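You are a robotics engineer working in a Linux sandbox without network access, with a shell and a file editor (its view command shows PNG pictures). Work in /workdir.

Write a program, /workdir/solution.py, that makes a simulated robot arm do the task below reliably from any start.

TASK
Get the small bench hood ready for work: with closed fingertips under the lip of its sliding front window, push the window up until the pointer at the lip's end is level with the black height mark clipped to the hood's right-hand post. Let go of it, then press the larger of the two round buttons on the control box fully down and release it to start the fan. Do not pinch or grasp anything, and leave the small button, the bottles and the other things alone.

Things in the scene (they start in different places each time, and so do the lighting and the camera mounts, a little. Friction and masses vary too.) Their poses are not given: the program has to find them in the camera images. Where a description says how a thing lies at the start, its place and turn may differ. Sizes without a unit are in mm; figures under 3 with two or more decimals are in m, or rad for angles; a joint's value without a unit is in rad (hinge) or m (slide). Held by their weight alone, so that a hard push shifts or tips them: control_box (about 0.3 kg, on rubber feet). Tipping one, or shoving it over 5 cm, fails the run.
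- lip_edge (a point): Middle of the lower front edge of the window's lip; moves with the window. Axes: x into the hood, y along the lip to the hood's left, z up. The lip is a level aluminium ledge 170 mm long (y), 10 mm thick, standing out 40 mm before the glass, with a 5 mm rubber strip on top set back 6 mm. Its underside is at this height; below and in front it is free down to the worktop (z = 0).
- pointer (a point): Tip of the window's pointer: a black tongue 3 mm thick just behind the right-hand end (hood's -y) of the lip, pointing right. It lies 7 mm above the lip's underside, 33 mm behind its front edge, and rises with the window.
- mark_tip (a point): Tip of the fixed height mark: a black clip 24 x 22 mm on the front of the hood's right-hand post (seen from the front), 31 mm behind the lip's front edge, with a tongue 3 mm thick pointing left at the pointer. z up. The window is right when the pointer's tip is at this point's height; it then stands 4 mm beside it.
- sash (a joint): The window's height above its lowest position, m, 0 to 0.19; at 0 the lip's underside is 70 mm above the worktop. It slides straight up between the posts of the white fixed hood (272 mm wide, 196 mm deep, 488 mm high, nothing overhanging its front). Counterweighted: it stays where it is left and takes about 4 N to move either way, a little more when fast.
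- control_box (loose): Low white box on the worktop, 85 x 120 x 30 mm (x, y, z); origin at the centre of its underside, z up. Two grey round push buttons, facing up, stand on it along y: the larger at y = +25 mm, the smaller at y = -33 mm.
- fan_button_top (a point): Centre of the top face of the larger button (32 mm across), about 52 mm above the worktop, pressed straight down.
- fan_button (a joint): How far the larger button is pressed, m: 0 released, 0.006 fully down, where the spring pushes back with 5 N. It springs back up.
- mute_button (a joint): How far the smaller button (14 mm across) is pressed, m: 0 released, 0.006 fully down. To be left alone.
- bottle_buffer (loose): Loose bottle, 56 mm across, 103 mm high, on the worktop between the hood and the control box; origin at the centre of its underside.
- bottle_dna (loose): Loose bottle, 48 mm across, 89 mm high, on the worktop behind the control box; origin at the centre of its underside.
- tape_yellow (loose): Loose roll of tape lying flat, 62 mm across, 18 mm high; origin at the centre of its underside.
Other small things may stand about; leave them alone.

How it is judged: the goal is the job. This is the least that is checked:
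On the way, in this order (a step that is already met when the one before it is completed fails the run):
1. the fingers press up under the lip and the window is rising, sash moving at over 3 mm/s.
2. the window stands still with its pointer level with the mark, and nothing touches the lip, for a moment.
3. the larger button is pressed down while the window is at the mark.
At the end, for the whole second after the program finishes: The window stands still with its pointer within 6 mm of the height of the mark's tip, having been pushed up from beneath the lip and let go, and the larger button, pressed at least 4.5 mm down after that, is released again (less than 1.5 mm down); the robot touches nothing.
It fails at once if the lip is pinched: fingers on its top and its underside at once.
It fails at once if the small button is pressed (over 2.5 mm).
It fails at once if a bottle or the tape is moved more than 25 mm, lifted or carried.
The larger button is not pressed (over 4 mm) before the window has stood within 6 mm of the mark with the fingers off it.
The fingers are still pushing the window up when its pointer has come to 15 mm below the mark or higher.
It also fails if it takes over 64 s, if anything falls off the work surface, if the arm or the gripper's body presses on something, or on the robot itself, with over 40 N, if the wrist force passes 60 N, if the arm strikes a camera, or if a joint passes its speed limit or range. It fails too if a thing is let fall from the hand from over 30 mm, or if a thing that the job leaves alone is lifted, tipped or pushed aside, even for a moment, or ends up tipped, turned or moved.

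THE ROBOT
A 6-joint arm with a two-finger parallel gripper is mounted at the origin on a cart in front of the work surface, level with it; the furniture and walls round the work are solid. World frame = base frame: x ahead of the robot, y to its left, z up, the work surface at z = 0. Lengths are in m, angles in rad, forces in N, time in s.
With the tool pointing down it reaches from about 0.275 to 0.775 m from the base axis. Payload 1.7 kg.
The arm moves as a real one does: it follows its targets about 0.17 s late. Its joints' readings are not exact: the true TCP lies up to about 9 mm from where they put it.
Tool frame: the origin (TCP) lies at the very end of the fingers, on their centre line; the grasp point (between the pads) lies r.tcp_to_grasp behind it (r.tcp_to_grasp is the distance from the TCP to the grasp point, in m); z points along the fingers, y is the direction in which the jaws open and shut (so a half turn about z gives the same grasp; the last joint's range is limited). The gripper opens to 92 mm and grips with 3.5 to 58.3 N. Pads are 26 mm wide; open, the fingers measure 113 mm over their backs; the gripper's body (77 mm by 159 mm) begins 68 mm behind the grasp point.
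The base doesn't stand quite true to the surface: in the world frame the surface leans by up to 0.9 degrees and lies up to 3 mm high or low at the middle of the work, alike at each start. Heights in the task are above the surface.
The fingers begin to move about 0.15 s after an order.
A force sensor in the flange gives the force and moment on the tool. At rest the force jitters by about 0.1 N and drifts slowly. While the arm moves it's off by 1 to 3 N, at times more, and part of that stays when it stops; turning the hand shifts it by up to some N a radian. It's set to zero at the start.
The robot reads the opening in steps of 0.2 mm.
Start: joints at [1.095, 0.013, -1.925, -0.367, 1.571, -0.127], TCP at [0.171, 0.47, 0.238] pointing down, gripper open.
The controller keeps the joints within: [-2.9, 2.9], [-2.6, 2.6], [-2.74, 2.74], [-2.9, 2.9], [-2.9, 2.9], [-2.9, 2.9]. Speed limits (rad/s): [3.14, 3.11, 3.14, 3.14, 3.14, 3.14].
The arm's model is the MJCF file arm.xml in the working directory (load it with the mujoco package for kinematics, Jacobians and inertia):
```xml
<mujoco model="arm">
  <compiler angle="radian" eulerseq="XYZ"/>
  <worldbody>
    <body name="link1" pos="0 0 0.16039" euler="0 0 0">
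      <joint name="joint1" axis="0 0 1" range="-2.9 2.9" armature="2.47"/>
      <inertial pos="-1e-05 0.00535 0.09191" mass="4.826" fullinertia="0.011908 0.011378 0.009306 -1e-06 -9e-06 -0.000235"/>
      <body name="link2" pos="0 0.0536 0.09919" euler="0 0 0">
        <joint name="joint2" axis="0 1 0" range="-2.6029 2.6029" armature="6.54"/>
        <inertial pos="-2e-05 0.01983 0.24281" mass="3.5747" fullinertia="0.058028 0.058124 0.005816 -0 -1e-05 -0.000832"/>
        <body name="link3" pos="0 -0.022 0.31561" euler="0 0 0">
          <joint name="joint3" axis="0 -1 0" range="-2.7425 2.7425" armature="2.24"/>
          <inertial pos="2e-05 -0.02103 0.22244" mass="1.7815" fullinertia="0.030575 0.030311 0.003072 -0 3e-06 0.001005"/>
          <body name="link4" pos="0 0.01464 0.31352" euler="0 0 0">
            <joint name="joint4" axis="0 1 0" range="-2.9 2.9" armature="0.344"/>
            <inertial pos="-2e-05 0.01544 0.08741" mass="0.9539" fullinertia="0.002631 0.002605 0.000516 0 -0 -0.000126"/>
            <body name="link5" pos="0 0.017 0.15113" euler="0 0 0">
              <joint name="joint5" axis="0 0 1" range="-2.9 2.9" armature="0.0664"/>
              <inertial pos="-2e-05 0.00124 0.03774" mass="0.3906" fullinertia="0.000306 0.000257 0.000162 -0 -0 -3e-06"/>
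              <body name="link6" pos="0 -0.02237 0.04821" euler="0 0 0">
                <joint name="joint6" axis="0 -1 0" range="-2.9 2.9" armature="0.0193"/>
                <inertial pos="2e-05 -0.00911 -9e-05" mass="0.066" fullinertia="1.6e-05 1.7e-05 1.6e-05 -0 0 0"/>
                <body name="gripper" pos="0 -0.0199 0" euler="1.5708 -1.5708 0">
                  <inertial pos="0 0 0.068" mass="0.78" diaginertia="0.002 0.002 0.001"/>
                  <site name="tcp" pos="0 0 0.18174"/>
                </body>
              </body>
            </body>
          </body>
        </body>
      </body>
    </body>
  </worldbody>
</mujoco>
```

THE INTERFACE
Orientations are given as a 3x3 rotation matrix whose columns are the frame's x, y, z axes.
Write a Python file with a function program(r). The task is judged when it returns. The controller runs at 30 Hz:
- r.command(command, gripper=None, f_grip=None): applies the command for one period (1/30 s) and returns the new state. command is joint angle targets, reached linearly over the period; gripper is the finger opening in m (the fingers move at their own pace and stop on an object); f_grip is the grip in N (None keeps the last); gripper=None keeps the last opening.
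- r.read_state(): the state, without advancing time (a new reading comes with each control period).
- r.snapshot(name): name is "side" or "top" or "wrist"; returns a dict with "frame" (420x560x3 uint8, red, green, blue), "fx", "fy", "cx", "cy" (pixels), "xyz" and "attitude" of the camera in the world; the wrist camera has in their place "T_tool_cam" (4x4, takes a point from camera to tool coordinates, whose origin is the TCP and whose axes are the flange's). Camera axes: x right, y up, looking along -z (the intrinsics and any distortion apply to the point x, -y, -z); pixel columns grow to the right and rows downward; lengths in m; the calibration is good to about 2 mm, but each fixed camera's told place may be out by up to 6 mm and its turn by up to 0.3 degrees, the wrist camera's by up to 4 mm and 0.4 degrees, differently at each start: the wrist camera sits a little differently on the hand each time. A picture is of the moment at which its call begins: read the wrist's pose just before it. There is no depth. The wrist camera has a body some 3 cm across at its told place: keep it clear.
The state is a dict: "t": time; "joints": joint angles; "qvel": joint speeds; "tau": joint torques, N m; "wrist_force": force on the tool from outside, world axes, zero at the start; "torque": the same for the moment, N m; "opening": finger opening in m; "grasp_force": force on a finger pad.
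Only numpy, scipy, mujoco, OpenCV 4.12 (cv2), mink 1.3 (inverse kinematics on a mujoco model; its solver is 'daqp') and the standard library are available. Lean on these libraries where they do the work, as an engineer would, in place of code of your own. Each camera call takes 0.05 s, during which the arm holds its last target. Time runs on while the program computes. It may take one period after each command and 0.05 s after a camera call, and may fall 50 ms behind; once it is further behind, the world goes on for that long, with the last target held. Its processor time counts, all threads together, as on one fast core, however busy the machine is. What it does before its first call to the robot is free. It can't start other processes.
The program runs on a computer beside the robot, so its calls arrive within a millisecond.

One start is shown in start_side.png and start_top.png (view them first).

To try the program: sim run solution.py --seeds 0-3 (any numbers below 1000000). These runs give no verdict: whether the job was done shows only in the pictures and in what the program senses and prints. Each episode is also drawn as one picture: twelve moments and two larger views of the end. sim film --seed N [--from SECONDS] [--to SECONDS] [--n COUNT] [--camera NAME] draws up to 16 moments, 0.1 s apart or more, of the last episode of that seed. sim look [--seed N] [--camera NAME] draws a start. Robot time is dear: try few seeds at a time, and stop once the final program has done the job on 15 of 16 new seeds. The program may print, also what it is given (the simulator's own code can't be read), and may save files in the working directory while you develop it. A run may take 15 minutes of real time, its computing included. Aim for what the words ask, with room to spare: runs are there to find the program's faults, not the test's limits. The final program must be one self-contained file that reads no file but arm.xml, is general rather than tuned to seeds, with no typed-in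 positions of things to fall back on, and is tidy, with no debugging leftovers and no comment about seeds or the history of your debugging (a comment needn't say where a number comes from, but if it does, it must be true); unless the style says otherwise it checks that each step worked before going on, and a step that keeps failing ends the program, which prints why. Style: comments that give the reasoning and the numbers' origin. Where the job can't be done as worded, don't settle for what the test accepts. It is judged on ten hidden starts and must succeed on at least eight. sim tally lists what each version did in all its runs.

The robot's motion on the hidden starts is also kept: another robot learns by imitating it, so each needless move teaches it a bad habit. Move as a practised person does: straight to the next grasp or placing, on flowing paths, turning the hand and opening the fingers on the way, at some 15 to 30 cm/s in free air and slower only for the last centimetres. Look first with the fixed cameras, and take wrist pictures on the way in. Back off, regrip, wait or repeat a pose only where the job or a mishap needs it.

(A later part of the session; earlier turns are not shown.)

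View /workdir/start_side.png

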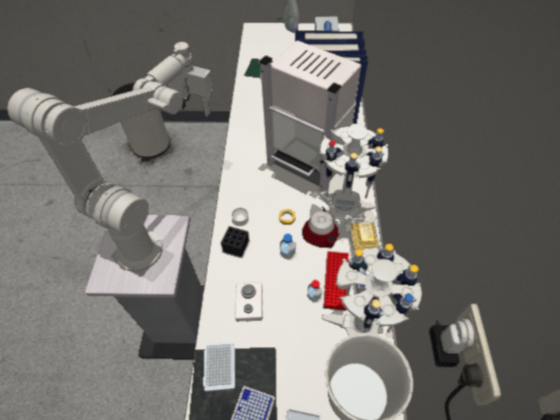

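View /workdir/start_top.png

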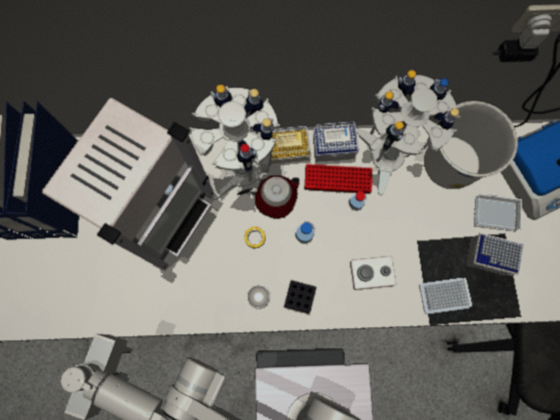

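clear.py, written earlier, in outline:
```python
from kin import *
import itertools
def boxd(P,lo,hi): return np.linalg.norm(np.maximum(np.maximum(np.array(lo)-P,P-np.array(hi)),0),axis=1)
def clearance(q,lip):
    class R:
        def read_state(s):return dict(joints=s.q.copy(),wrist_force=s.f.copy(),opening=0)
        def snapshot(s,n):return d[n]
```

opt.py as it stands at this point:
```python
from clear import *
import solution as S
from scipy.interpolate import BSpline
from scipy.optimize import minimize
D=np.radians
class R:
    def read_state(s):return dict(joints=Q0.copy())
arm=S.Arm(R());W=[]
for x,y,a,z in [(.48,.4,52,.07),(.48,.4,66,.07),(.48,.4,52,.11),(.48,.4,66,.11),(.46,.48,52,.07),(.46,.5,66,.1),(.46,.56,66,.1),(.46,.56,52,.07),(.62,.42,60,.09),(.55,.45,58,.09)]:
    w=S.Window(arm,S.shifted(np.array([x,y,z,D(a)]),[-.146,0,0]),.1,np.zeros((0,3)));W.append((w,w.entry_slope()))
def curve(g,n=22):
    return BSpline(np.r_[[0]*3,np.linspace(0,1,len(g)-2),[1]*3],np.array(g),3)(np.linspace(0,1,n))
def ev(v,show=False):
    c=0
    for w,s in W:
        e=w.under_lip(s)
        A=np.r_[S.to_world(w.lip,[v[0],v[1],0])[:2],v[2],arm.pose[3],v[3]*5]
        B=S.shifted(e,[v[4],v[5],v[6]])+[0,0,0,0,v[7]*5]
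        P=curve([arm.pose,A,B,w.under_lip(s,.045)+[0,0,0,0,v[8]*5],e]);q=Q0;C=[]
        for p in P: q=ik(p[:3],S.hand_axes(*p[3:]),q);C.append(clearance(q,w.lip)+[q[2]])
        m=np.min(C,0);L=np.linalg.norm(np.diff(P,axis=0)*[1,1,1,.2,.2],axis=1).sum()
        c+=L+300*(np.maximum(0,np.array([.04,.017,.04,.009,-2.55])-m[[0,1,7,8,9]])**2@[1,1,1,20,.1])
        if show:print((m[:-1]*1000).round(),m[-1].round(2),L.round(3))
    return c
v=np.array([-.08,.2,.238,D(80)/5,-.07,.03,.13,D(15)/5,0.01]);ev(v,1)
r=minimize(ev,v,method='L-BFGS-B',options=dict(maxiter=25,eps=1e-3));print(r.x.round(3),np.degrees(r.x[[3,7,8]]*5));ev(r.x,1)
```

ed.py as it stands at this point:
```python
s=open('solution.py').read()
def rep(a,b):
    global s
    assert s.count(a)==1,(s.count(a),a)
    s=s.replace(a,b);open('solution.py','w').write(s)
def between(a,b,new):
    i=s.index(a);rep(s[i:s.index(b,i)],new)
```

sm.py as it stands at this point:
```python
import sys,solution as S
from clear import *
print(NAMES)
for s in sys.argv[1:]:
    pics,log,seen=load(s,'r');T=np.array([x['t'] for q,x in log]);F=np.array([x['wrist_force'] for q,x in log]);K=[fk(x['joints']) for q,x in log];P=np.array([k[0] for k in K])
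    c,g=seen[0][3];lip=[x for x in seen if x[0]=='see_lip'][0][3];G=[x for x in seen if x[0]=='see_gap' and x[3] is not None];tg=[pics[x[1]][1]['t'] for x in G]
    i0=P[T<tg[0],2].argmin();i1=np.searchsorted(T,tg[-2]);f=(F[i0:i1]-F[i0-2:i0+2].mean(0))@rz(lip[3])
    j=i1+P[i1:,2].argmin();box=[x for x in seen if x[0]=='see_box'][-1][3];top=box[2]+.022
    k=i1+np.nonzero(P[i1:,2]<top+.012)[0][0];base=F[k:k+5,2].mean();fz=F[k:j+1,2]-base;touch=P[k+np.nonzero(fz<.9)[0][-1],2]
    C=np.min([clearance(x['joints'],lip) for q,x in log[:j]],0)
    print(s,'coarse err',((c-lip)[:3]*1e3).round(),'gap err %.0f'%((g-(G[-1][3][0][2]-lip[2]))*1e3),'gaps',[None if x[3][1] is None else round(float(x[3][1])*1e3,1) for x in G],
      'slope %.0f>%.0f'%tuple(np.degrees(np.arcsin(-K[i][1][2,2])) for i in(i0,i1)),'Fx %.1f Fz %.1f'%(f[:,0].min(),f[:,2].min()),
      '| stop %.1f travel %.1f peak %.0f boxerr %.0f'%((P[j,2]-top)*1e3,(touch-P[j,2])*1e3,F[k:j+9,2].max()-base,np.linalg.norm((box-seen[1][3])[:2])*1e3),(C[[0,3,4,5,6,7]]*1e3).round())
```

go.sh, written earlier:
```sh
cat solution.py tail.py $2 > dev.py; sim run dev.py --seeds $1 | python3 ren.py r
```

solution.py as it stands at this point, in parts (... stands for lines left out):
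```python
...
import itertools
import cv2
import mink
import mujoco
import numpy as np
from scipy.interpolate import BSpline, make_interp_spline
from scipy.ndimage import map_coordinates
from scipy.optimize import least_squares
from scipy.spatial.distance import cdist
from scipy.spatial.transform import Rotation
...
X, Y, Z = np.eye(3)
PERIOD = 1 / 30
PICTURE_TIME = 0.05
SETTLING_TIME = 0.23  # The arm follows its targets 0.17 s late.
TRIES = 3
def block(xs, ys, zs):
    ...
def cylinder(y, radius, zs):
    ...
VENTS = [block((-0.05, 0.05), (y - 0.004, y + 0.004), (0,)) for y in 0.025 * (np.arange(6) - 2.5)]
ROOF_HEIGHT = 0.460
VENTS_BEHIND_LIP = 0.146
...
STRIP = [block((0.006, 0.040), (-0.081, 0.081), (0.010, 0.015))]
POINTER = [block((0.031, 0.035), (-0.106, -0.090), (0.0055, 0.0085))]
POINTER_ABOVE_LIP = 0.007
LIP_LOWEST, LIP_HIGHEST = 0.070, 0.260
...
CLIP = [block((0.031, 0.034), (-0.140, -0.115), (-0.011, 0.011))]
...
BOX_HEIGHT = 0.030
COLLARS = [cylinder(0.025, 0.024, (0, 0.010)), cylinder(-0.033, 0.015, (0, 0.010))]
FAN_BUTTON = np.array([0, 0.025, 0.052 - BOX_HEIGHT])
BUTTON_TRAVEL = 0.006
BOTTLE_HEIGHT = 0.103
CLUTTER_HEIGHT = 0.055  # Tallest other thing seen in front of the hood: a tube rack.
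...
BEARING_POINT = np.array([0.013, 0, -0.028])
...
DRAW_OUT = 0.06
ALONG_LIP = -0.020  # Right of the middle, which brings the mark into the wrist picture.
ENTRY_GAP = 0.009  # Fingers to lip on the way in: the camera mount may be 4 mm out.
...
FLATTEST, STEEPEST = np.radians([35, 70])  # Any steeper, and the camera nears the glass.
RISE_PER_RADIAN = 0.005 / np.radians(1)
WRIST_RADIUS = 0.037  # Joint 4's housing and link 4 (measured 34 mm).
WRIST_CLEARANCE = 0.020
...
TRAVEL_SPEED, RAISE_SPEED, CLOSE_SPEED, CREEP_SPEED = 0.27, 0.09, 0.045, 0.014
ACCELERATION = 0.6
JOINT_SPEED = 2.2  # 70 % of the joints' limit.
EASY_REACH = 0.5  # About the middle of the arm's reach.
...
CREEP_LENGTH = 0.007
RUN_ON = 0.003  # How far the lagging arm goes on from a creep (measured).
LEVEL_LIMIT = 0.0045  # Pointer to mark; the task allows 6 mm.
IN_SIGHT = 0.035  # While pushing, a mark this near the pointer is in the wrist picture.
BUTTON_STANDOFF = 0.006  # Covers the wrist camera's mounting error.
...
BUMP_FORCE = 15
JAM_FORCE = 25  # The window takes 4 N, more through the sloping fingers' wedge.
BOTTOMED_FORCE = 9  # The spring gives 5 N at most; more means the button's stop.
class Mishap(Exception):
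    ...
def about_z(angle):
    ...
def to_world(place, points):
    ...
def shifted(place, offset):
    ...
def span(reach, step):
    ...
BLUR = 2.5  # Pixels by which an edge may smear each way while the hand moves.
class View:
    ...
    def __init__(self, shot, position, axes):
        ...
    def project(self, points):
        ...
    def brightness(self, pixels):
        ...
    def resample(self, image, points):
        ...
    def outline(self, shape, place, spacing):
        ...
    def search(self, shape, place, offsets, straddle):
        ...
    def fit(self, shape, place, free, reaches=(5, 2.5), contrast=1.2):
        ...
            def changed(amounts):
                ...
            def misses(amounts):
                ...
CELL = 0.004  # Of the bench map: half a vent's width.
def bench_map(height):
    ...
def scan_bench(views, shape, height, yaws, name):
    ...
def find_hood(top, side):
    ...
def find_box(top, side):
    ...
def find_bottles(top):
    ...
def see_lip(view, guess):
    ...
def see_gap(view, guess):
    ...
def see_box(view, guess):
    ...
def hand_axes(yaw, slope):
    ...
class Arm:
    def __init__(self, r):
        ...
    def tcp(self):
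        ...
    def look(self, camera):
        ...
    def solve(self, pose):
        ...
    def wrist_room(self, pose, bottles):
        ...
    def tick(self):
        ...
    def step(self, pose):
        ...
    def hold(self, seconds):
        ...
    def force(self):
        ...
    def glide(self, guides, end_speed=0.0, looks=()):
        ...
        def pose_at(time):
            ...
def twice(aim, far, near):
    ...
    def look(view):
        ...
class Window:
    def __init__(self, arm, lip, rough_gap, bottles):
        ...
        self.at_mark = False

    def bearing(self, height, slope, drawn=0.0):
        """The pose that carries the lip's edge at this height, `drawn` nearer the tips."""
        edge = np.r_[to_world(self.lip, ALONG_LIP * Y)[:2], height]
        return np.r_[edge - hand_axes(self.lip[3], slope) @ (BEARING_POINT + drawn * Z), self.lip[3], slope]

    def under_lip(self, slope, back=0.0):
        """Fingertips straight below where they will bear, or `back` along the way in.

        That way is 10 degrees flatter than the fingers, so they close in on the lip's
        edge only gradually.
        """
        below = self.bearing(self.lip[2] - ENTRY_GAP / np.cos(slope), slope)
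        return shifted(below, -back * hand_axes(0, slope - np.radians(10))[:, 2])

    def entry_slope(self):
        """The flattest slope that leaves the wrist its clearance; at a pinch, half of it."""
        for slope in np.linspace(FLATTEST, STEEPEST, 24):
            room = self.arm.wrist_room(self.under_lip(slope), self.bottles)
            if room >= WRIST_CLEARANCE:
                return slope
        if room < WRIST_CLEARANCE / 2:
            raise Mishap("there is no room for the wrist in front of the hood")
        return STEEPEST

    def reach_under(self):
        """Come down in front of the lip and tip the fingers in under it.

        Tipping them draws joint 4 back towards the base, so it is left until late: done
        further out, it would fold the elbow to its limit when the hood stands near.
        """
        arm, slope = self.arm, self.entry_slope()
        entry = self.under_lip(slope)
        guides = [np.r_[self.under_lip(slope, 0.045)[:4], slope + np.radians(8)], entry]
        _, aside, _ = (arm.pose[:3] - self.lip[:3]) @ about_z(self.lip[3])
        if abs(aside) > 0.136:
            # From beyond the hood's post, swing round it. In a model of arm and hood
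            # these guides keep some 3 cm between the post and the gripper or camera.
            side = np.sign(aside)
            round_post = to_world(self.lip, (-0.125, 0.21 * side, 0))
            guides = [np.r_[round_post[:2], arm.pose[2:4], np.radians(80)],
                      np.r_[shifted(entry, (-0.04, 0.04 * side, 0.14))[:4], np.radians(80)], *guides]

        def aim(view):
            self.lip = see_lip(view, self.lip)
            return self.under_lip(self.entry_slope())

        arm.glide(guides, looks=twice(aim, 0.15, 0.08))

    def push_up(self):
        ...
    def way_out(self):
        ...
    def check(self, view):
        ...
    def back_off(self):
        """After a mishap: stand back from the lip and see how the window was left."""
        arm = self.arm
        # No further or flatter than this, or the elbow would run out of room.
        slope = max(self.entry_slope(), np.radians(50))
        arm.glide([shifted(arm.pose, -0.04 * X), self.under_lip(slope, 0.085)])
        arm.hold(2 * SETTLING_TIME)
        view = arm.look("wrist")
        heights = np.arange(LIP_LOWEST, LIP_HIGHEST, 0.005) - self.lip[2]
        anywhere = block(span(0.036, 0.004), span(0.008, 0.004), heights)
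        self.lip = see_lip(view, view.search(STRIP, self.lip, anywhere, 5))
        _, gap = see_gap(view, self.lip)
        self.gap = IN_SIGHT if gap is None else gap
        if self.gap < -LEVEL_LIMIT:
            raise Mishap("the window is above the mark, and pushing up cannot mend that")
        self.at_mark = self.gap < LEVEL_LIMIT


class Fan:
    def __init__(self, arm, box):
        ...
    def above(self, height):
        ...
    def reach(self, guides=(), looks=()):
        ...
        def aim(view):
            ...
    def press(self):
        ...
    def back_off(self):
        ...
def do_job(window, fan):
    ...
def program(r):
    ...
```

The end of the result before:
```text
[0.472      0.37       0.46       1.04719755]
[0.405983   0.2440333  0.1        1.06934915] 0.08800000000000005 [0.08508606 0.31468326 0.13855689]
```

```bash
cd /workdir; export OPENBLAS_NUM_THREADS=1; bash go.sh 113; cat > ent.py <<'E'
import sys
from clear import *
for s in sys.argv[1:]:
    pics,log,seen=load(s,'r');lip=[x for x in seen if x[0]=='see_lip'][1][3];t0=pics[3][1]['t'];R=rz(lip[3]);m=[]
    for q,st in log:
        if t0-.3<st['t']<t0+.95:
            o=[]
            for qq in (st['joints'],q):
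                p,M=fk(qq);e=(lip[:3]-p)@M;o.append([e[0]*1e3-13,-e[2]*1e3,np.degrees(np.arcsin(-M[2,2]))])
            if o[0][1]>-3:m.append(o[0][0])
            if s==sys.argv[1]:print(round(st['t'],2),np.round(o).tolist(),st['wrist_force'].round()@np.eye(3),st['joints'].round(2),st['qvel'].round(1),((q-st['joints'])/st['qvel'])[1:4].round(2))
    print(s,'normal gap once tips are under',np.round(m[:12]))
E
python3 ent.py 113 8 11 2 3 14
```

```text
seed 113: ran (2.78 s, 0.1 s of it while the program computed)
  peaks (forces smoothed over 0.04 s; joint_speed as a share of its limit): {'wrist_N': 60.34, 'joint_speed': 0.64}
  printed:
    0.05 find_hood [[0.406, 0.244, 0.1, 1.0697], 0.088]
    0.05 find_box [0.4735, -0.0449, 0.03, 0.4721]
    1.90 see_lip [0.4073, 0.2446, 0.1034, 1.0742]
    2.22 see_lip [0.4069, 0.2448, 0.1028, 1.0757]
    Trying again: the hand bumped into something.
    Stopped: the hand bumped into something.
seed 113 drawn, picture: /workdir/pics/film_51_113.png
1 run
1.98 [[4.0, -78.0, 70.0], [4.0, -56.0, 67.0]] [ 0. -1.  1.] [ 0.28 -0.15 -2.6  -1.13  1.82 -0.78] [-0.4  1.3 -0.1 -1.5  0.3 -0.2] [0.14 0.12 0.15]
2.02 [[4.0, -73.0, 69.0], [3.0, -51.0, 65.0]] [ 0. -1.  1.] [ 0.27 -0.11 -2.6  -1.18  1.83 -0.79] [-0.3  1.2 -0.1 -1.3  0.3 -0.2] [0.18 0.11 0.19]
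2.05 [[4.0, -68.0, 69.0], [3.0, -45.0, 64.0]] [-2. -2.  1.] [ 0.26 -0.07 -2.6  -1.22  1.84 -0.79] [-0.3  1.2 -0.1 -1.4  0.4 -0.2] [0.2  0.08 0.2 ]
2.08 [[3.0, -65.0, 68.0], [2.0, -40.0, 63.0]] [-3. -1.  0.] [ 0.25 -0.03 -2.61 -1.27  1.86 -0.8 ] [-0.3  1.2 -0.1 -1.7  0.4 -0.2] [0.21 0.03 0.18]
2.12 [[0.0, -62.0, 67.0], [2.0, -34.0, 62.0]] [-2. -1.  1.] [ 0.24  0.01 -2.61 -1.33  1.87 -0.81] [-0.3  1.4 -0.  -1.8  0.5 -0.2] [ 0.2  -0.12  0.17]
2.15 [[-2.0, -58.0, 65.0], [3.0, -29.0, 60.0]] [-2. -1.  2.] [ 0.23  0.06 -2.61 -1.39  1.89 -0.81] [-0.4  1.5  0.  -1.9  0.5 -0.2] [ 0.19 11.18  0.17]
2.18 [[-3.0, -54.0, 64.0], [3.0, -24.0, 59.0]] [-1. -2.  2.] [ 0.22  0.11 -2.61 -1.46  1.9  -0.82] [-0.4  1.7  0.  -2.   0.5 -0.2] [0.18 8.99 0.16]
2.22 [[-3.0, -48.0, 63.0], [3.0, -19.0, 58.0]] [-1. -1.  1.] [ 0.21  0.17 -2.61 -1.53  1.92 -0.82] [-0.4  1.7  0.  -2.   0.5 -0.1] [0.17 1.33 0.16]
2.3 [[-0.0, -33.0, 61.0], [4.0, -13.0, 56.0]] [-1. -2.  2.] [ 0.18  0.31 -2.6  -1.69  1.96 -0.83] [-0.3  1.6  0.1 -1.6  0.4 -0.1] [0.14 0.26 0.14]
2.33 [[2.0, -28.0, 60.0], [5.0, -7.0, 55.0]] [-1. -2.  0.] [ 0.17  0.36 -2.6  -1.73  1.98 -0.84] [-0.2  1.4  0.1 -1.4  0.4 -0.1] [0.17 0.33 0.19]
2.37 [[3.0, -23.0, 59.0], [5.0, -3.0, 54.0]] [-2. -2.  1.] [ 0.16  0.41 -2.59 -1.78  1.99 -0.84] [-0.2  1.3  0.2 -1.5  0.5 -0.1] [0.18 0.3  0.18]
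2.4 [[2.0, -20.0, 58.0], [6.0, 1.0, 53.0]] [-2. -1.  1.] [ 0.15  0.46 -2.59 -1.83  2.01 -0.84] [-0.2  1.4  0.2 -1.6  0.5 -0. ] [0.18 0.25 0.15]
2.43 [[1.0, -17.0, 57.0], [6.0, 4.0, 52.0]] [-2.  0.  2.] [ 0.15  0.5  -2.58 -1.89  2.03 -0.84] [-0.2  1.5  0.3 -1.6  0.5 -0. ] [0.17 0.21 0.15]
2.47 [[1.0, -14.0, 55.0], [7.0, 8.0, 51.0]] [-2. -1.  2.] [ 0.14  0.55 -2.57 -1.94  2.04 -0.84] [-0.2  1.5  0.3 -1.5  0.5 -0. ] [0.16 0.19 0.14]
2.5 [[1.0, -9.0, 54.0], [7.0, 12.0, 50.0]] [-2. -1.  1.] [ 0.13  0.6  -2.56 -1.99  2.06 -0.84] [-0.2  1.5  0.4 -1.4  0.5 -0. ] [0.15 0.18 0.14]
2.53 [[2.0, -5.0, 53.0], [8.0, 15.0, 49.0]] [-28. -18.  22.] [ 0.13  0.65 -2.54 -2.03  2.08 -0.84] [-0.2  1.4  0.3 -1.3  0.5 -0. ] [0.15 0.22 0.14]
2.57 [[6.0, 0.0, 53.0], [8.0, 15.0, 49.0]] [-51. -32.  11.] [ 0.12  0.69 -2.53 -2.07  2.09 -0.84] [-0.1  1.3  0.2 -1.1  0.3  0. ] [0.12 0.26 0.14]
113 normal gap once tips are under [6.]
8 normal gap once tips are under [6. 7. 7. 8. 8. 8. 8. 8. 8. 8. 8. 8.]
11 normal gap once tips are under [9. 9. 9. 9. 9. 9. 9. 9. 9. 9. 9. 9.]
2 normal gap once tips are under [4. 5. 6. 7. 7. 8. 8. 8. 8. 8. 9. 9.]
3 normal gap once tips are under [6. 6. 7. 7. 7. 8. 8. 8. 8. 8. 8. 9.]
14 normal gap once tips are under [2. 3. 4. 5. 6. 7. 7. 7. 8. 8. 8. 8.]
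```

```bash
cd /workdir; export OPENBLAS_NUM_THREADS=1; cat > opt.py <<'E'
from clear import *
import solution as S
from scipy.interpolate import BSpline
D=np.radians
class R:
    def read_state(s):return dict(joints=Q0.copy())
arm=S.Arm(R());W=[]
for l in [(.407,.245,.103,1.075),(.407,.245,.07,1.075),(.385,.25,.07,.92),(.385,.25,.11,.92),(.41,.235,.11,1.16),(.39,.35,.07,.93),(.404,.445,.075,1.115),(.545,.295,.111,1.14),(.487,.35,.1,.95)]:
    w=S.Window(arm,np.array(l),.1,np.zeros((0,3)));W.append((w,w.entry_slope()))
def curve(g,n=70): return BSpline(np.r_[[0]*3,np.linspace(0,1,len(g)-2),[1]*3],np.array(g),3)(np.linspace(0,1,n))
for flat,back,ds,sb in [(10,.045,8,80),(30,.045,8,80),(30,.04,14,85),(35,.04,16,90),(35,.035,14,90)]:
    o=[]
    for w,s in W:
        e=w.under_lip(s);A=np.r_[S.to_world(w.lip,[-.125,.21,0])[:2],arm.pose[2:4],D(80)];B=np.r_[S.shifted(e,[-.04,.04,.14])[:4],D(sb)]
        Cc=S.shifted(e,-back*S.hand_axes(0,s-D(flat))[:,2])+[0,0,0,0,D(ds)];q=Q0;C=[];tip=None
        for p in curve([arm.pose,A,B,Cc,e]):
            M=S.hand_axes(*p[3:]);q=ik(p[:3],M,q);C.append(clearance(q,w.lip)+[q[2],q[3]]);d=(w.lip[:3]-p[:3])@M
            if tip is None and d[2]<.005:tip=d[0]-.013
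        o.append(np.r_[np.min(C,0)[[0,1,7,8,9,10]],tip])
    print(flat,back,ds,sb)
    for n,r in zip('post glass base finger-lip q3 q4 tipgap'.split(),np.array(o).T):print('  %10s'%n,(r*1000).round().astype(int))
E
python3 opt.py
```

```text
10 0.045 8 80
        post [32 32 32 38 24 30 31 44 37]
       glass [18 21 22 19 16 23 22 17 20]
        base [ 23  14   5  12  23  74 135 121 132]
  finger-lip [5 7 8 6 4 9 8 5 7]
          q3 [-2604 -2611 -2651 -2670 -2608 -2426 -2208 -2247 -2211]
          q4 [-2365 -2260 -2410 -2526 -2347 -2180 -1940 -1874 -2032]
      tipgap [5 6 7 6 3 8 8 5 6]
30 0.045 8 80
        post [32 32 32 38 24 30 31 44 37]
       glass [18 21 22 19 16 23 22 17 20]
        base [ 21  12   3   9  20  72 135 121 132]
  finger-lip [9 9 9 9 9 9 9 9 9]
          q3 [-2616 -2618 -2666 -2683 -2618 -2440 -2211 -2248 -2213]
          q4 [-2365 -2260 -2410 -2526 -2347 -2180 -1940 -1874 -2032]
      tipgap [11 14 15 13  9 16 16 11 14]
30 0.04 14 85
        post [32 32 32 36 24 30 31 42 37]
       glass [18 21 22 19 16 23 22 17 20]
        base [ 37  26  19  26  36  85 143 125 139]
  finger-lip [9 9 9 9 8 9 9 9 9]
          q3 [-2567 -2573 -2605 -2635 -2574 -2379 -2176 -2232 -2184]
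          q4 [-2365 -2260 -2410 -2526 -2347 -2180 -1940 -1874 -2032]
      tipgap [ 9 12 13 11  7 15 14  9 12]
35 0.04 16 90
        post [28 29 31 31 23 30 31 36 35]
       glass [18 21 18 19 16 15 17 17 20]
        base [ 48  37  32  34  46  95 150 129 145]
  finger-lip [9 9 9 9 9 9 9 9 9]
          q3 [-2548 -2540 -2578 -2618 -2557 -2351 -2149 -2218 -2162]
          q4 [-2365 -2260 -2410 -2526 -2347 -2180 -1940 -1874 -2032]
      tipgap [11 14 15 12  8 16 16 10 13]
35 0.035 14 90
        post [28 29 31 32 23 30 31 36 35]
       glass [18 21 18 19 16 15 17 17 20]
        base [ 47  36  30  34  45  95 149 129 145]
  finger-lip [8 9 9 9 6 9 9 8 9]
          q3 [-2549 -2542 -2581 -2618 -2558 -2353 -2150 -2219 -2163]
          q4 [-2365 -2260 -2410 -2526 -2347 -2180 -1940 -1874 -2032]
      tipgap [ 8 11 13  9  5 14 13  7 11]
```

```bash
cd /workdir; export OPENBLAS_NUM_THREADS=1; python3 - <<'E'
s=open('opt.py').read()
s=s.replace("[(10,.045,8,80),(30,.045,8,80),(30,.04,14,85),(35,.04,16,90),(35,.035,14,90)]","[(.012,.05,18,87),(.012,.06,20,87)]").replace("-back*S.hand_axes(0,s-D(flat))[:,2]","[-back,0,flat]")
s=s.replace("+[q[2],q[3]])","+[q[2],q[3],(lambda u:u[2] if ((u-w.lip[:3])@rz(w.lip[3]))[0]<-.015 else 1)(p[:3]-.013*M[:,0])])").replace("9,10]]","9,10,11]]").replace("q4 tipgap","q4 overtape tipgap")
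open('opt.py','w').write(s)
E
python3 opt.py
```

```text
0.012 0.05 18 87
        post [31 31 32 35 24 30 31 39 37]
       glass [18 21 22 19 16 22 22 17 20]
        base [ 43  31  25  30  42  89 146 127 142]
  finger-lip [9 9 9 9 9 9 9 9 9]
          q3 [-2561 -2558 -2598 -2635 -2567 -2373 -2164 -2226 -2174]
          q4 [-2365 -2260 -2410 -2526 -2347 -2180 -1940 -1874 -2032]
    overtape [62 22 22 66 73 19 26 70 55]
      tipgap [15 20 22 17 11 24 23 14 19]
0.012 0.06 20 87
        post [31 31 32 35 24 30 31 40 37]
       glass [18 21 22 19 16 23 22 17 20]
        base [ 44  31  25  27  42  89 146 127 142]
  finger-lip [9 9 9 9 9 9 9 9 9]
          q3 [-2568 -2557 -2604 -2644 -2573 -2381 -2164 -2226 -2174]
          q4 [-2365 -2260 -2410 -2526 -2347 -2180 -1940 -1874 -2032]
    overtape [60 23 20 66 70 19 24 68 53]
      tipgap [20 26 28 22 16 30 29 19 24]
```

```bash
cd /workdir; export OPENBLAS_NUM_THREADS=1; python3 - <<'E'
from ed import *
between("    def under_lip(self","    def entry_slope",'''    def under_lip(self, slope):
        """Fingertips under the lip but clear of it, straight below where they will bear."""
        return self.bearing(self.lip[2] - ENTRY_GAP / np.cos(slope), slope)

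''')
rep("        guides = [np.r_[self.under_lip(slope, 0.045)[:4], slope + np.radians(8)], entry]\n",'''        # The curve ends nearly level, so that the tips pass the lip's edge with well over
        # the entry gap: a fast arm was measured to stray 6 mm from its path.
        guides = [np.r_[shifted(entry, (-0.06, 0, 0.018))[:4], slope + np.radians(19)], entry]
''')
rep("0.14))[:4], np.radians(80)]","0.14))[:4], np.radians(87)]")
rep("self.under_lip(slope, 0.085)])","shifted(self.under_lip(slope), (-0.06, 0, 0.06))])")
E
sed -i 's/\[(.012,.05,18,87),(.012,.06,20,87)\]/[(.018,.06,19,87)]/' opt.py; python3 opt.py; python3 clear.py | grep -v Done; for s in 113 14; do bash go.sh $s | grep -v -e find_ -e printed; done; python3 ent.py 113 14 | tail -24; python3 sm.py 113 14
```

```text
0.018 0.06 19 87
        post [31 31 32 35 24 30 31 40 37]
       glass [18 21 22 19 16 23 22 17 20]
        base [ 43  31  25  26  42  89 146 127 142]
  finger-lip [9 9 9 9 9 9 9 9 9]
          q3 [-2573 -2557 -2610 -2649 -2577 -2387 -2164 -2226 -2174]
          q4 [-2365 -2260 -2410 -2526 -2347 -2180 -1940 -1874 -2032]
    overtape [61 24 21 68 72 20 25 70 54]
      tipgap [18 24 26 20 14 29 28 17 23]
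post glass body-lip carousel vortex armz fingerz base
0 [ 32.  20.  32.  63.  76.  74.  24. 109.] 9.3 [-2.36 -2.21] 1.97
1 [ 37.  19.  34.  93. 109.  81.  43. 121.] 9.5 [-2.29 -2.11] 1.66
2 [ 35.  19.  33.  86.  39.  82.  43. 113.] 8.6 [-2.36 -2.23] 1.75
3 [35. 18. 35. 92. 89. 81. 44. 86.] 9.4 [-2.44 -2.25] 1.99
4 [ 37.  18.  35.  59.  71.  84.  44. 116.] 9.1 [-2.32 -2.17] 1.88
5 [ 35.  19.  34. 105. 103.  78.  37.  82.] 9.2 [-2.46 -2.33] 2.06
6 [ 37.  19.  34.  59.  69.  79.  35. 113.] 9.8 [-2.34 -2.16] 1.71
7 [ 30.  21.  30. 118.  82.  71.  16.  77.] 8.6 [-2.48 -2.38] 2.07
8 [ 30.  20.  30. 112. 114.  73.  19.  96.] 9.3 [-2.4  -2.28] 1.71
9 [ 37.  18.  35.  17.  32.  81.  40. 128.] 10.0 [-2.22 -1.96] 1.52
10 [ 27.  21.  28.  39.  65. 101.  44. 121.] 9.1 [-2.3  -1.98] 1.77
11 [ 28.  21.  29. 134. 132.  72.  16.  71.] 9.4 [-2.5  -2.36] 1.74
12 [ 37.  19.  34.  59.  99.  83.  44. 121.] 9.6 [-2.29 -2.08] 1.68
13 [ 34.  19.  33.  75. 127.  85.  42. 101.] 9.6 [-2.39 -2.24] 1.76
14 [ 37.  17.  37.  29.  46.  84.  44. 128.] 9.7 [-2.22 -1.96] 1.58
15 [ 31.  20.  31. 128. 124.  70.  17.  57.] 9.9 [-2.55 -2.43] 2.13
seed 113: ran (10.81 s, 0.11 s of it while the program computed)
  peaks (forces smoothed over 0.04 s; joint_speed as a share of its limit): {'wrist_N': 15.59, 'joint_speed': 0.69}
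    1.98 see_lip [0.4072, 0.2446, 0.1028, 1.0741]
    2.33 see_lip [0.4067, 0.2449, 0.1025, 1.0765]
    4.14 see_gap [[0.4057, 0.2455, 0.1547, 1.0823], 0.0473]
    4.59 see_gap [[0.4054, 0.2456, 0.194, 1.0827], 0.006]
    5.11 see_gap [[0.4053, 0.2457, 0.2, 1.082], -0.0004]
    5.42 see_gap [[0.4053, 0.2457, 0.2002, 1.0852], -0.0004]
    6.74 see_box [0.4764, -0.0471, 0.0306, 0.4744]
    7.03 see_box [0.476, -0.0465, 0.0323, 0.4767]
    Done: pointer +0.4 mm from the mark, fan button pressed and released.
seed 113 drawn, picture: /workdir/pics/film_52_113.png
1 run
seed 14: ran (12.01 s, 0.11 s of it while the program computed)
  peaks (forces smoothed over 0.04 s; joint_speed as a share of its limit): {'wrist_N': 14.51, 'joint_speed': 0.48}
    2.08 see_lip [0.5447, 0.2944, 0.1118, 1.1368]
    2.39 see_lip [0.5444, 0.2945, 0.1112, 1.14]
    4.41 see_gap [[0.5432, 0.295, 0.1807, 1.1492], 0.0422]
    4.86 see_gap [[0.5428, 0.2952, 0.2154, 1.1485], 0.0064]
    5.41 see_gap [[0.5428, 0.2952, 0.2212, 1.1501], 0.0]
    5.72 see_gap [[0.5427, 0.2953, 0.2215, 1.1517], 0.0]
    7.58 see_box [0.5282, -0.2203, 0.0379, 6.1118]
    7.86 see_box [0.5281, -0.2211, 0.0368, 6.1136]
    Done: pointer -0.0 mm from the mark, fan button pressed and released.
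seed 14 drawn, picture: /workdir/pics/film_53_14.png
1 run
2.58 [[15.0, 2.0, 57.0], [15.0, 19.0, 52.0]] [ 0. -1.  2.] [ 0.14  0.62 -2.54 -1.96  2.02 -0.85] [-0.2  1.4  0.3 -1.5  0.6 -0. ] [0.16 0.19 0.14]
2.61 [[14.0, 6.0, 56.0], [14.0, 21.0, 51.0]] [-1. -2.  3.] [ 0.13  0.67 -2.53 -2.    2.04 -0.85] [-0.1  1.3  0.4 -1.4  0.5  0.1] [0.15 0.18 0.14]
2.64 [[14.0, 9.0, 55.0], [13.0, 23.0, 50.0]] [ 0. -2.  2.] [ 0.13  0.71 -2.52 -2.05  2.06 -0.85] [-0.1  1.3  0.4 -1.3  0.5  0.1] [0.14 0.18 0.14]
2.67 [[14.0, 12.0, 54.0], [13.0, 25.0, 49.0]] [-2. -2.  1.] [ 0.12  0.75 -2.51 -2.09  2.07 -0.85] [-0.1  1.2  0.4 -1.2  0.5  0.1] [0.14 0.17 0.14]
2.71 [[13.0, 15.0, 53.0], [12.0, 27.0, 48.0]] [-1. -2.  2.] [ 0.12  0.79 -2.49 -2.12  2.09 -0.84] [-0.1  1.1  0.4 -1.1  0.5  0.1] [0.14 0.17 0.14]
2.74 [[13.0, 18.0, 52.0], [12.0, 29.0, 47.0]] [-1. -3.  1.] [ 0.12  0.82 -2.48 -2.16  2.1  -0.84] [-0.1  1.   0.4 -1.   0.4  0.1] [0.14 0.17 0.14]
2.77 [[13.0, 20.0, 51.0], [11.0, 31.0, 47.0]] [-1. -3.  1.] [ 0.12  0.85 -2.47 -2.19  2.12 -0.83] [-0.   0.9  0.4 -0.9  0.4  0.1] [0.14 0.16 0.14]
2.81 [[12.0, 23.0, 50.0], [11.0, 32.0, 46.0]] [-2. -3.  1.] [ 0.12  0.88 -2.46 -2.21  2.13 -0.83] [-0.   0.8  0.4 -0.8  0.4  0.1] [0.14 0.16 0.13]
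2.84 [[12.0, 25.0, 49.0], [10.0, 33.0, 46.0]] [-1. -2.  2.] [ 0.11  0.9  -2.44 -2.24  2.14 -0.83] [-0.   0.7  0.3 -0.7  0.3  0.1] [0.14 0.16 0.13]
2.88 [[11.0, 26.0, 48.0], [10.0, 34.0, 45.0]] [-3. -2.  2.] [ 0.11  0.93 -2.43 -2.26  2.15 -0.82] [-0.   0.6  0.3 -0.6  0.3  0.1] [0.14 0.15 0.13]
2.91 [[11.0, 28.0, 47.0], [10.0, 35.0, 45.0]] [-1. -2.  2.] [ 0.11  0.95 -2.42 -2.28  2.16 -0.82] [-0.   0.6  0.3 -0.5  0.3  0.1] [0.14 0.15 0.13]
2.94 [[10.0, 30.0, 47.0], [9.0, 36.0, 45.0]] [-2. -1.  2.] [ 0.11  0.96 -2.41 -2.3   2.17 -0.81] [-0.   0.5  0.3 -0.5  0.2  0.1] [0.13 0.14 0.13]
2.98 [[10.0, 31.0, 46.0], [9.0, 36.0, 44.0]] [-2. -1.  1.] [ 0.11  0.98 -2.4  -2.31  2.17 -0.81] [ 0.   0.4  0.2 -0.4  0.2  0.1] [0.13 0.14 0.12]
3.01 [[10.0, 32.0, 46.0], [9.0, 36.0, 44.0]] [-2. -2.  2.] [ 0.11  0.99 -2.4  -2.32  2.18 -0.8 ] [-0.   0.4  0.2 -0.3  0.2  0.1] [0.13 0.13 0.12]
3.04 [[9.0, 33.0, 45.0], [9.0, 37.0, 44.0]] [-2. -2.  3.] [ 0.11  1.   -2.39 -2.33  2.18 -0.8 ] [ 0.   0.3  0.2 -0.3  0.1  0.1] [0.13 0.14 0.12]
3.08 [[9.0, 34.0, 45.0], [9.0, 37.0, 44.0]] [-2. -3.  2.] [ 0.11  1.01 -2.38 -2.34  2.19 -0.8 ] [ 0.   0.2  0.1 -0.2  0.1  0.1] [0.13 0.14 0.12]
3.11 [[9.0, 34.0, 45.0], [9.0, 36.0, 44.0]] [-2. -3.  2.] [ 0.11  1.02 -2.38 -2.35  2.19 -0.79] [ 0.   0.2  0.1 -0.2  0.1  0.1] [0.11 0.11 0.1 ]
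3.14 [[9.0, 35.0, 45.0], [8.0, 35.0, 44.0]] [-2. -2.  2.] [ 0.11  1.02 -2.38 -2.35  2.19 -0.79] [ 0.   0.1  0.1 -0.1  0.1  0.1] [0.07 0.08 0.07]
3.17 [[8.0, 35.0, 45.0], [6.0, 34.0, 44.0]] [-2. -2.  2.] [ 0.11  1.03 -2.37 -2.36  2.2  -0.79] [-0.   0.1  0.1 -0.1  0.   0. ] [-0.01  0.03  0.02]
3.21 [[8.0, 35.0, 44.0], [5.0, 33.0, 44.0]] [-2. -2.  2.] [ 0.11  1.03 -2.37 -2.36  2.2  -0.79] [-0.  0.  0. -0.  0.  0.] [-0.36 -0.09 -0.13]
3.24 [[8.0, 35.0, 44.0], [4.0, 32.0, 44.0]] [-1. -2.  2.] [ 0.11  1.03 -2.37 -2.36  2.2  -0.79] [-0.  0. -0.  0.  0.  0.] [-53.67   1.25   1.79]
3.27 [[8.0, 35.0, 44.0], [3.0, 31.0, 44.0]] [-2. -2.  2.] [ 0.11  1.03 -2.37 -2.36  2.2  -0.79] [ 0. -0. -0.  0.  0.  0.] [ 0.77 17.65 17.24]
113 normal gap once tips are under [18. 16. 15. 14. 14. 14. 13. 13. 13. 12. 12. 11.]
14 normal gap once tips are under [17. 15. 13. 12. 12. 12. 12. 13. 12. 12. 11. 11.]
post glass body-lip carousel vortex armz fingerz base
113 coarse err [-1. -1. -3.] gap err -9 gaps [47.3, 6.0, -0.4, -0.4] slope 45>35 Fx -0.6 Fz -7.3 | stop -5.8 travel 6.4 peak 15 boxerr 3 [ 30. 122.  67.  82.  49.  34.]
14 coarse err [-7.  8. -6.] gap err 0 gaps [42.2, 6.4, 0.0, 0.0] slope 43>35 Fx -5.2 Fz -8.4 | stop -9.1 travel 6.7 peak 13 boxerr 12 [ 35.  19.  40.  84.  50. 126.]
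```

```bash
cd /workdir; for s in 200-203 204-207 208-211 212-215; do sim run solution.py --seeds $s > out.txt; grep -v -e printed: -e drawn out.txt; grep -q -e Stopped -e Trying out.txt && break; done; sim tally | tail -1
```

```text
seed 200: ran (10.88 s, 0.12 s of it while the program computed)
  peaks (forces smoothed over 0.04 s; joint_speed as a share of its limit): {'wrist_N': 14.92, 'joint_speed': 0.52}
    Done: pointer +0.3 mm from the mark, fan button pressed and released.
seed 201: ran (11.25 s, 0.12 s of it while the program computed)
  peaks (forces smoothed over 0.04 s; joint_speed as a share of its limit): {'wrist_N': 14.4, 'joint_speed': 0.68}
    Done: pointer -0.1 mm from the mark, fan button pressed and released.
seed 202: ran (11.35 s, 0.12 s of it while the program computed)
  peaks (forces smoothed over 0.04 s; joint_speed as a share of its limit): {'wrist_N': 13.8, 'joint_speed': 0.56}
    Done: pointer -0.4 mm from the mark, fan button pressed and released.
seed 203: ran (11.07 s, 0.11 s of it while the program computed)
  peaks (forces smoothed over 0.04 s; joint_speed as a share of its limit): {'wrist_N': 15.93, 'joint_speed': 0.7}
    Done: pointer +0.4 mm from the mark, fan button pressed and released.
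4 run
seed 204: ran (10.94 s, 0.11 s of it while the program computed)
  peaks (forces smoothed over 0.04 s; joint_speed as a share of its limit): {'wrist_N': 12.78, 'joint_speed': 0.52}
    Done: pointer +0.7 mm from the mark, fan button pressed and released.
seed 205: ran (11.05 s, 0.12 s of it while the program computed)
  peaks (forces smoothed over 0.04 s; joint_speed as a share of its limit): {'wrist_N': 15.25, 'joint_speed': 0.54}
    Done: pointer -0.2 mm from the mark, fan button pressed and released.
seed 206: ran (11.91 s, 0.11 s of it while the program computed)
  peaks (forces smoothed over 0.04 s; joint_speed as a share of its limit): {'wrist_N': 14.27, 'joint_speed': 0.56}
    Done: pointer +0.6 mm from the mark, fan button pressed and released.
seed 207: ran (11.65 s, 0.12 s of it while the program computed)
  peaks (forces smoothed over 0.04 s; joint_speed as a share of its limit): {'wrist_N': 13.99, 'joint_speed': 0.52}
    Done: pointer +0.2 mm from the mark, fan button pressed and released.
4 run
seed 208: ran (12.02 s, 0.09 s of it while the program computed)
  peaks (forces smoothed over 0.04 s; joint_speed as a share of its limit): {'wrist_N': 14.7, 'joint_speed': 0.5}
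    Done: pointer +0.4 mm from the mark, fan button pressed and released.
seed 209: ran (11.77 s, 0.1 s of it while the program computed)
  peaks (forces smoothed over 0.04 s; joint_speed as a share of its limit): {'wrist_N': 14.31, 'joint_speed': 0.54}
    Done: pointer -0.1 mm from the mark, fan button pressed and released.
seed 210: ran (11.04 s, 0.11 s of it while the program computed)
  peaks (forces smoothed over 0.04 s; joint_speed as a share of its limit): {'wrist_N': 13.64, 'joint_speed': 0.51}
    Done: pointer -2.0 mm from the mark, fan button pressed and released.
seed 211: ran (11.15 s, 0.12 s of it while the program computed)
  peaks (forces smoothed over 0.04 s; joint_speed as a share of its limit): {'wrist_N': 18.21, 'joint_speed': 0.59}
    Done: pointer +0.7 mm from the mark, fan button pressed and released.
4 run
seed 212: ran (12.56 s, 0.12 s of it while the program computed)
  peaks (forces smoothed over 0.04 s; joint_speed as a share of its limit): {'wrist_N': 15.58, 'joint_speed': 0.52}
    Done: pointer +1.4 mm from the mark, fan button pressed and released.
seed 213: ran (10.45 s, 0.12 s of it while the program computed)
  peaks (forces smoothed over 0.04 s; joint_speed as a share of its limit): {'wrist_N': 13.51, 'joint_speed': 0.64}
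    Done: pointer +0.9 mm from the mark, fan button pressed and released.
seed 214: ran (11.75 s, 0.12 s of it while the program computed)
  peaks (forces smoothed over 0.04 s; joint_speed as a share of its limit): {'wrist_N': 13.63, 'joint_speed': 0.55}
    Done: pointer +0.5 mm from the mark, fan button pressed and released.
seed 215: ran (11.55 s, 0.12 s of it while the program computed)
  peaks (forces smoothed over 0.04 s; joint_speed as a share of its limit): {'wrist_N': 13.19, 'joint_speed': 0.46}
    Done: pointer +0.0 mm from the mark, fan button pressed and released.
4 run
version 14, solution.py as it stands: 16 runs, on seeds 200-215; peak wrist force 18 N, highest fall 0 mm, largest shift of a thing to be left alone 0 mm
```

```bash
cd /workdir; python3 - <<'E'
import cv2,glob,numpy as np
o=[cv2.resize(cv2.imread(glob.glob(f'pics/film_*_{s}.png')[0])[675:],(640,242),interpolation=cv2.INTER_AREA) for s in range(200,216)];o+=[o[0]*0]*2
cv2.imwrite('pics/a.png',np.vstack([np.hstack(o[i:i+3]) for i in range(0,18,3)]))
E
grep -n -i -E 'seed|debug|open\(|pickle|print' solution.py; wc -l solution.py
```

View /workdir/pics/a.png

```text
633:            print(f"Trying again: {mishap}.")
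643:        print(f"Done: pointer {-1000 * window.gap:+.1f} mm from the mark, fan button pressed and released.")
645:        print(f"Stopped: {mishap}.")
645 solution.py
```

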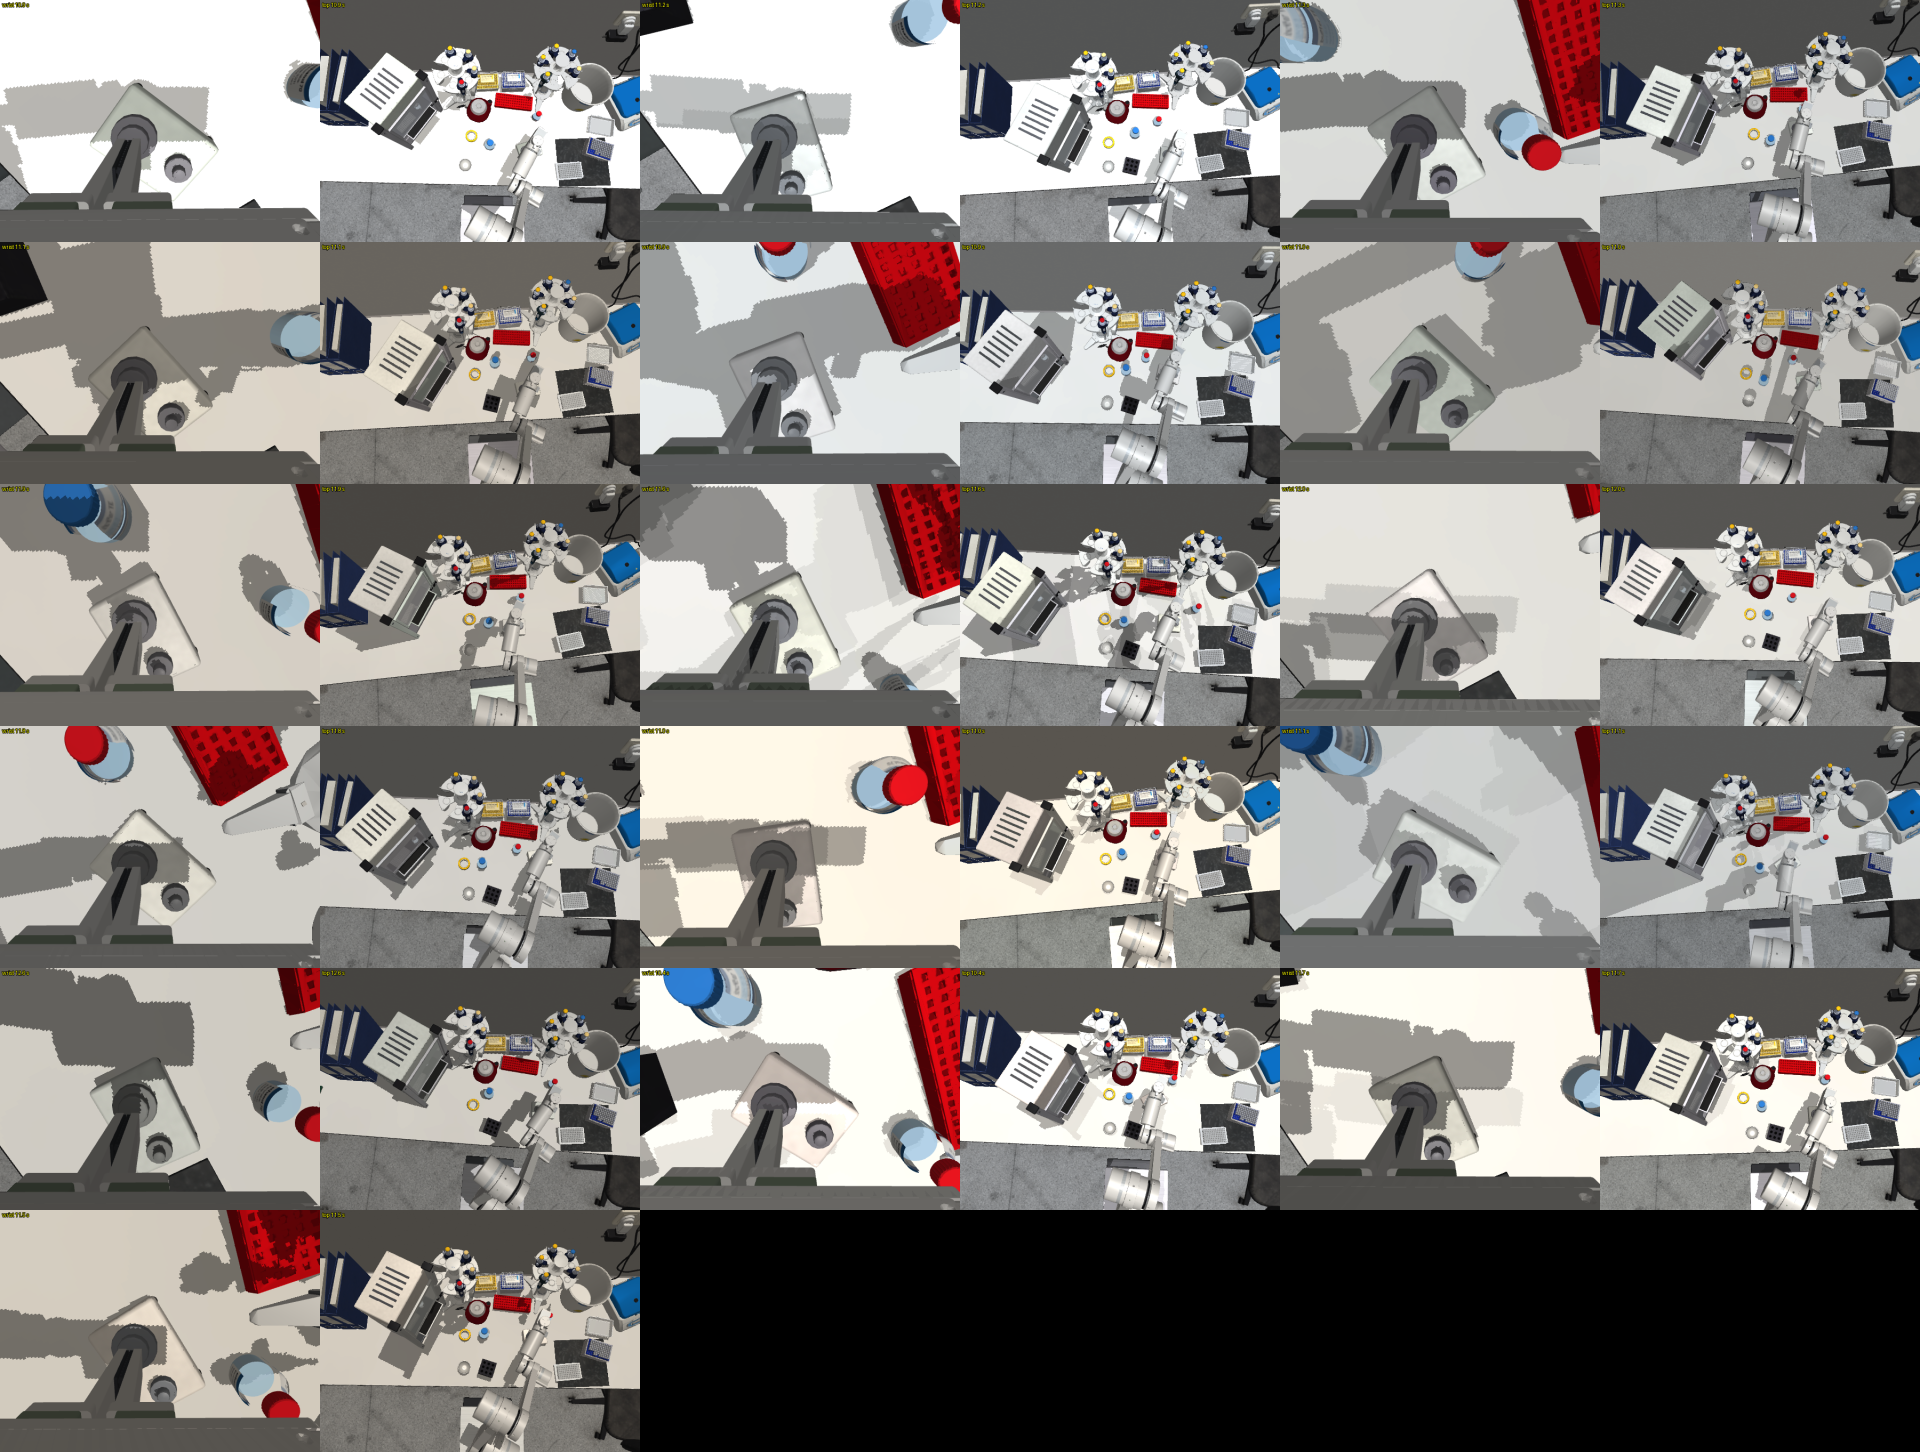

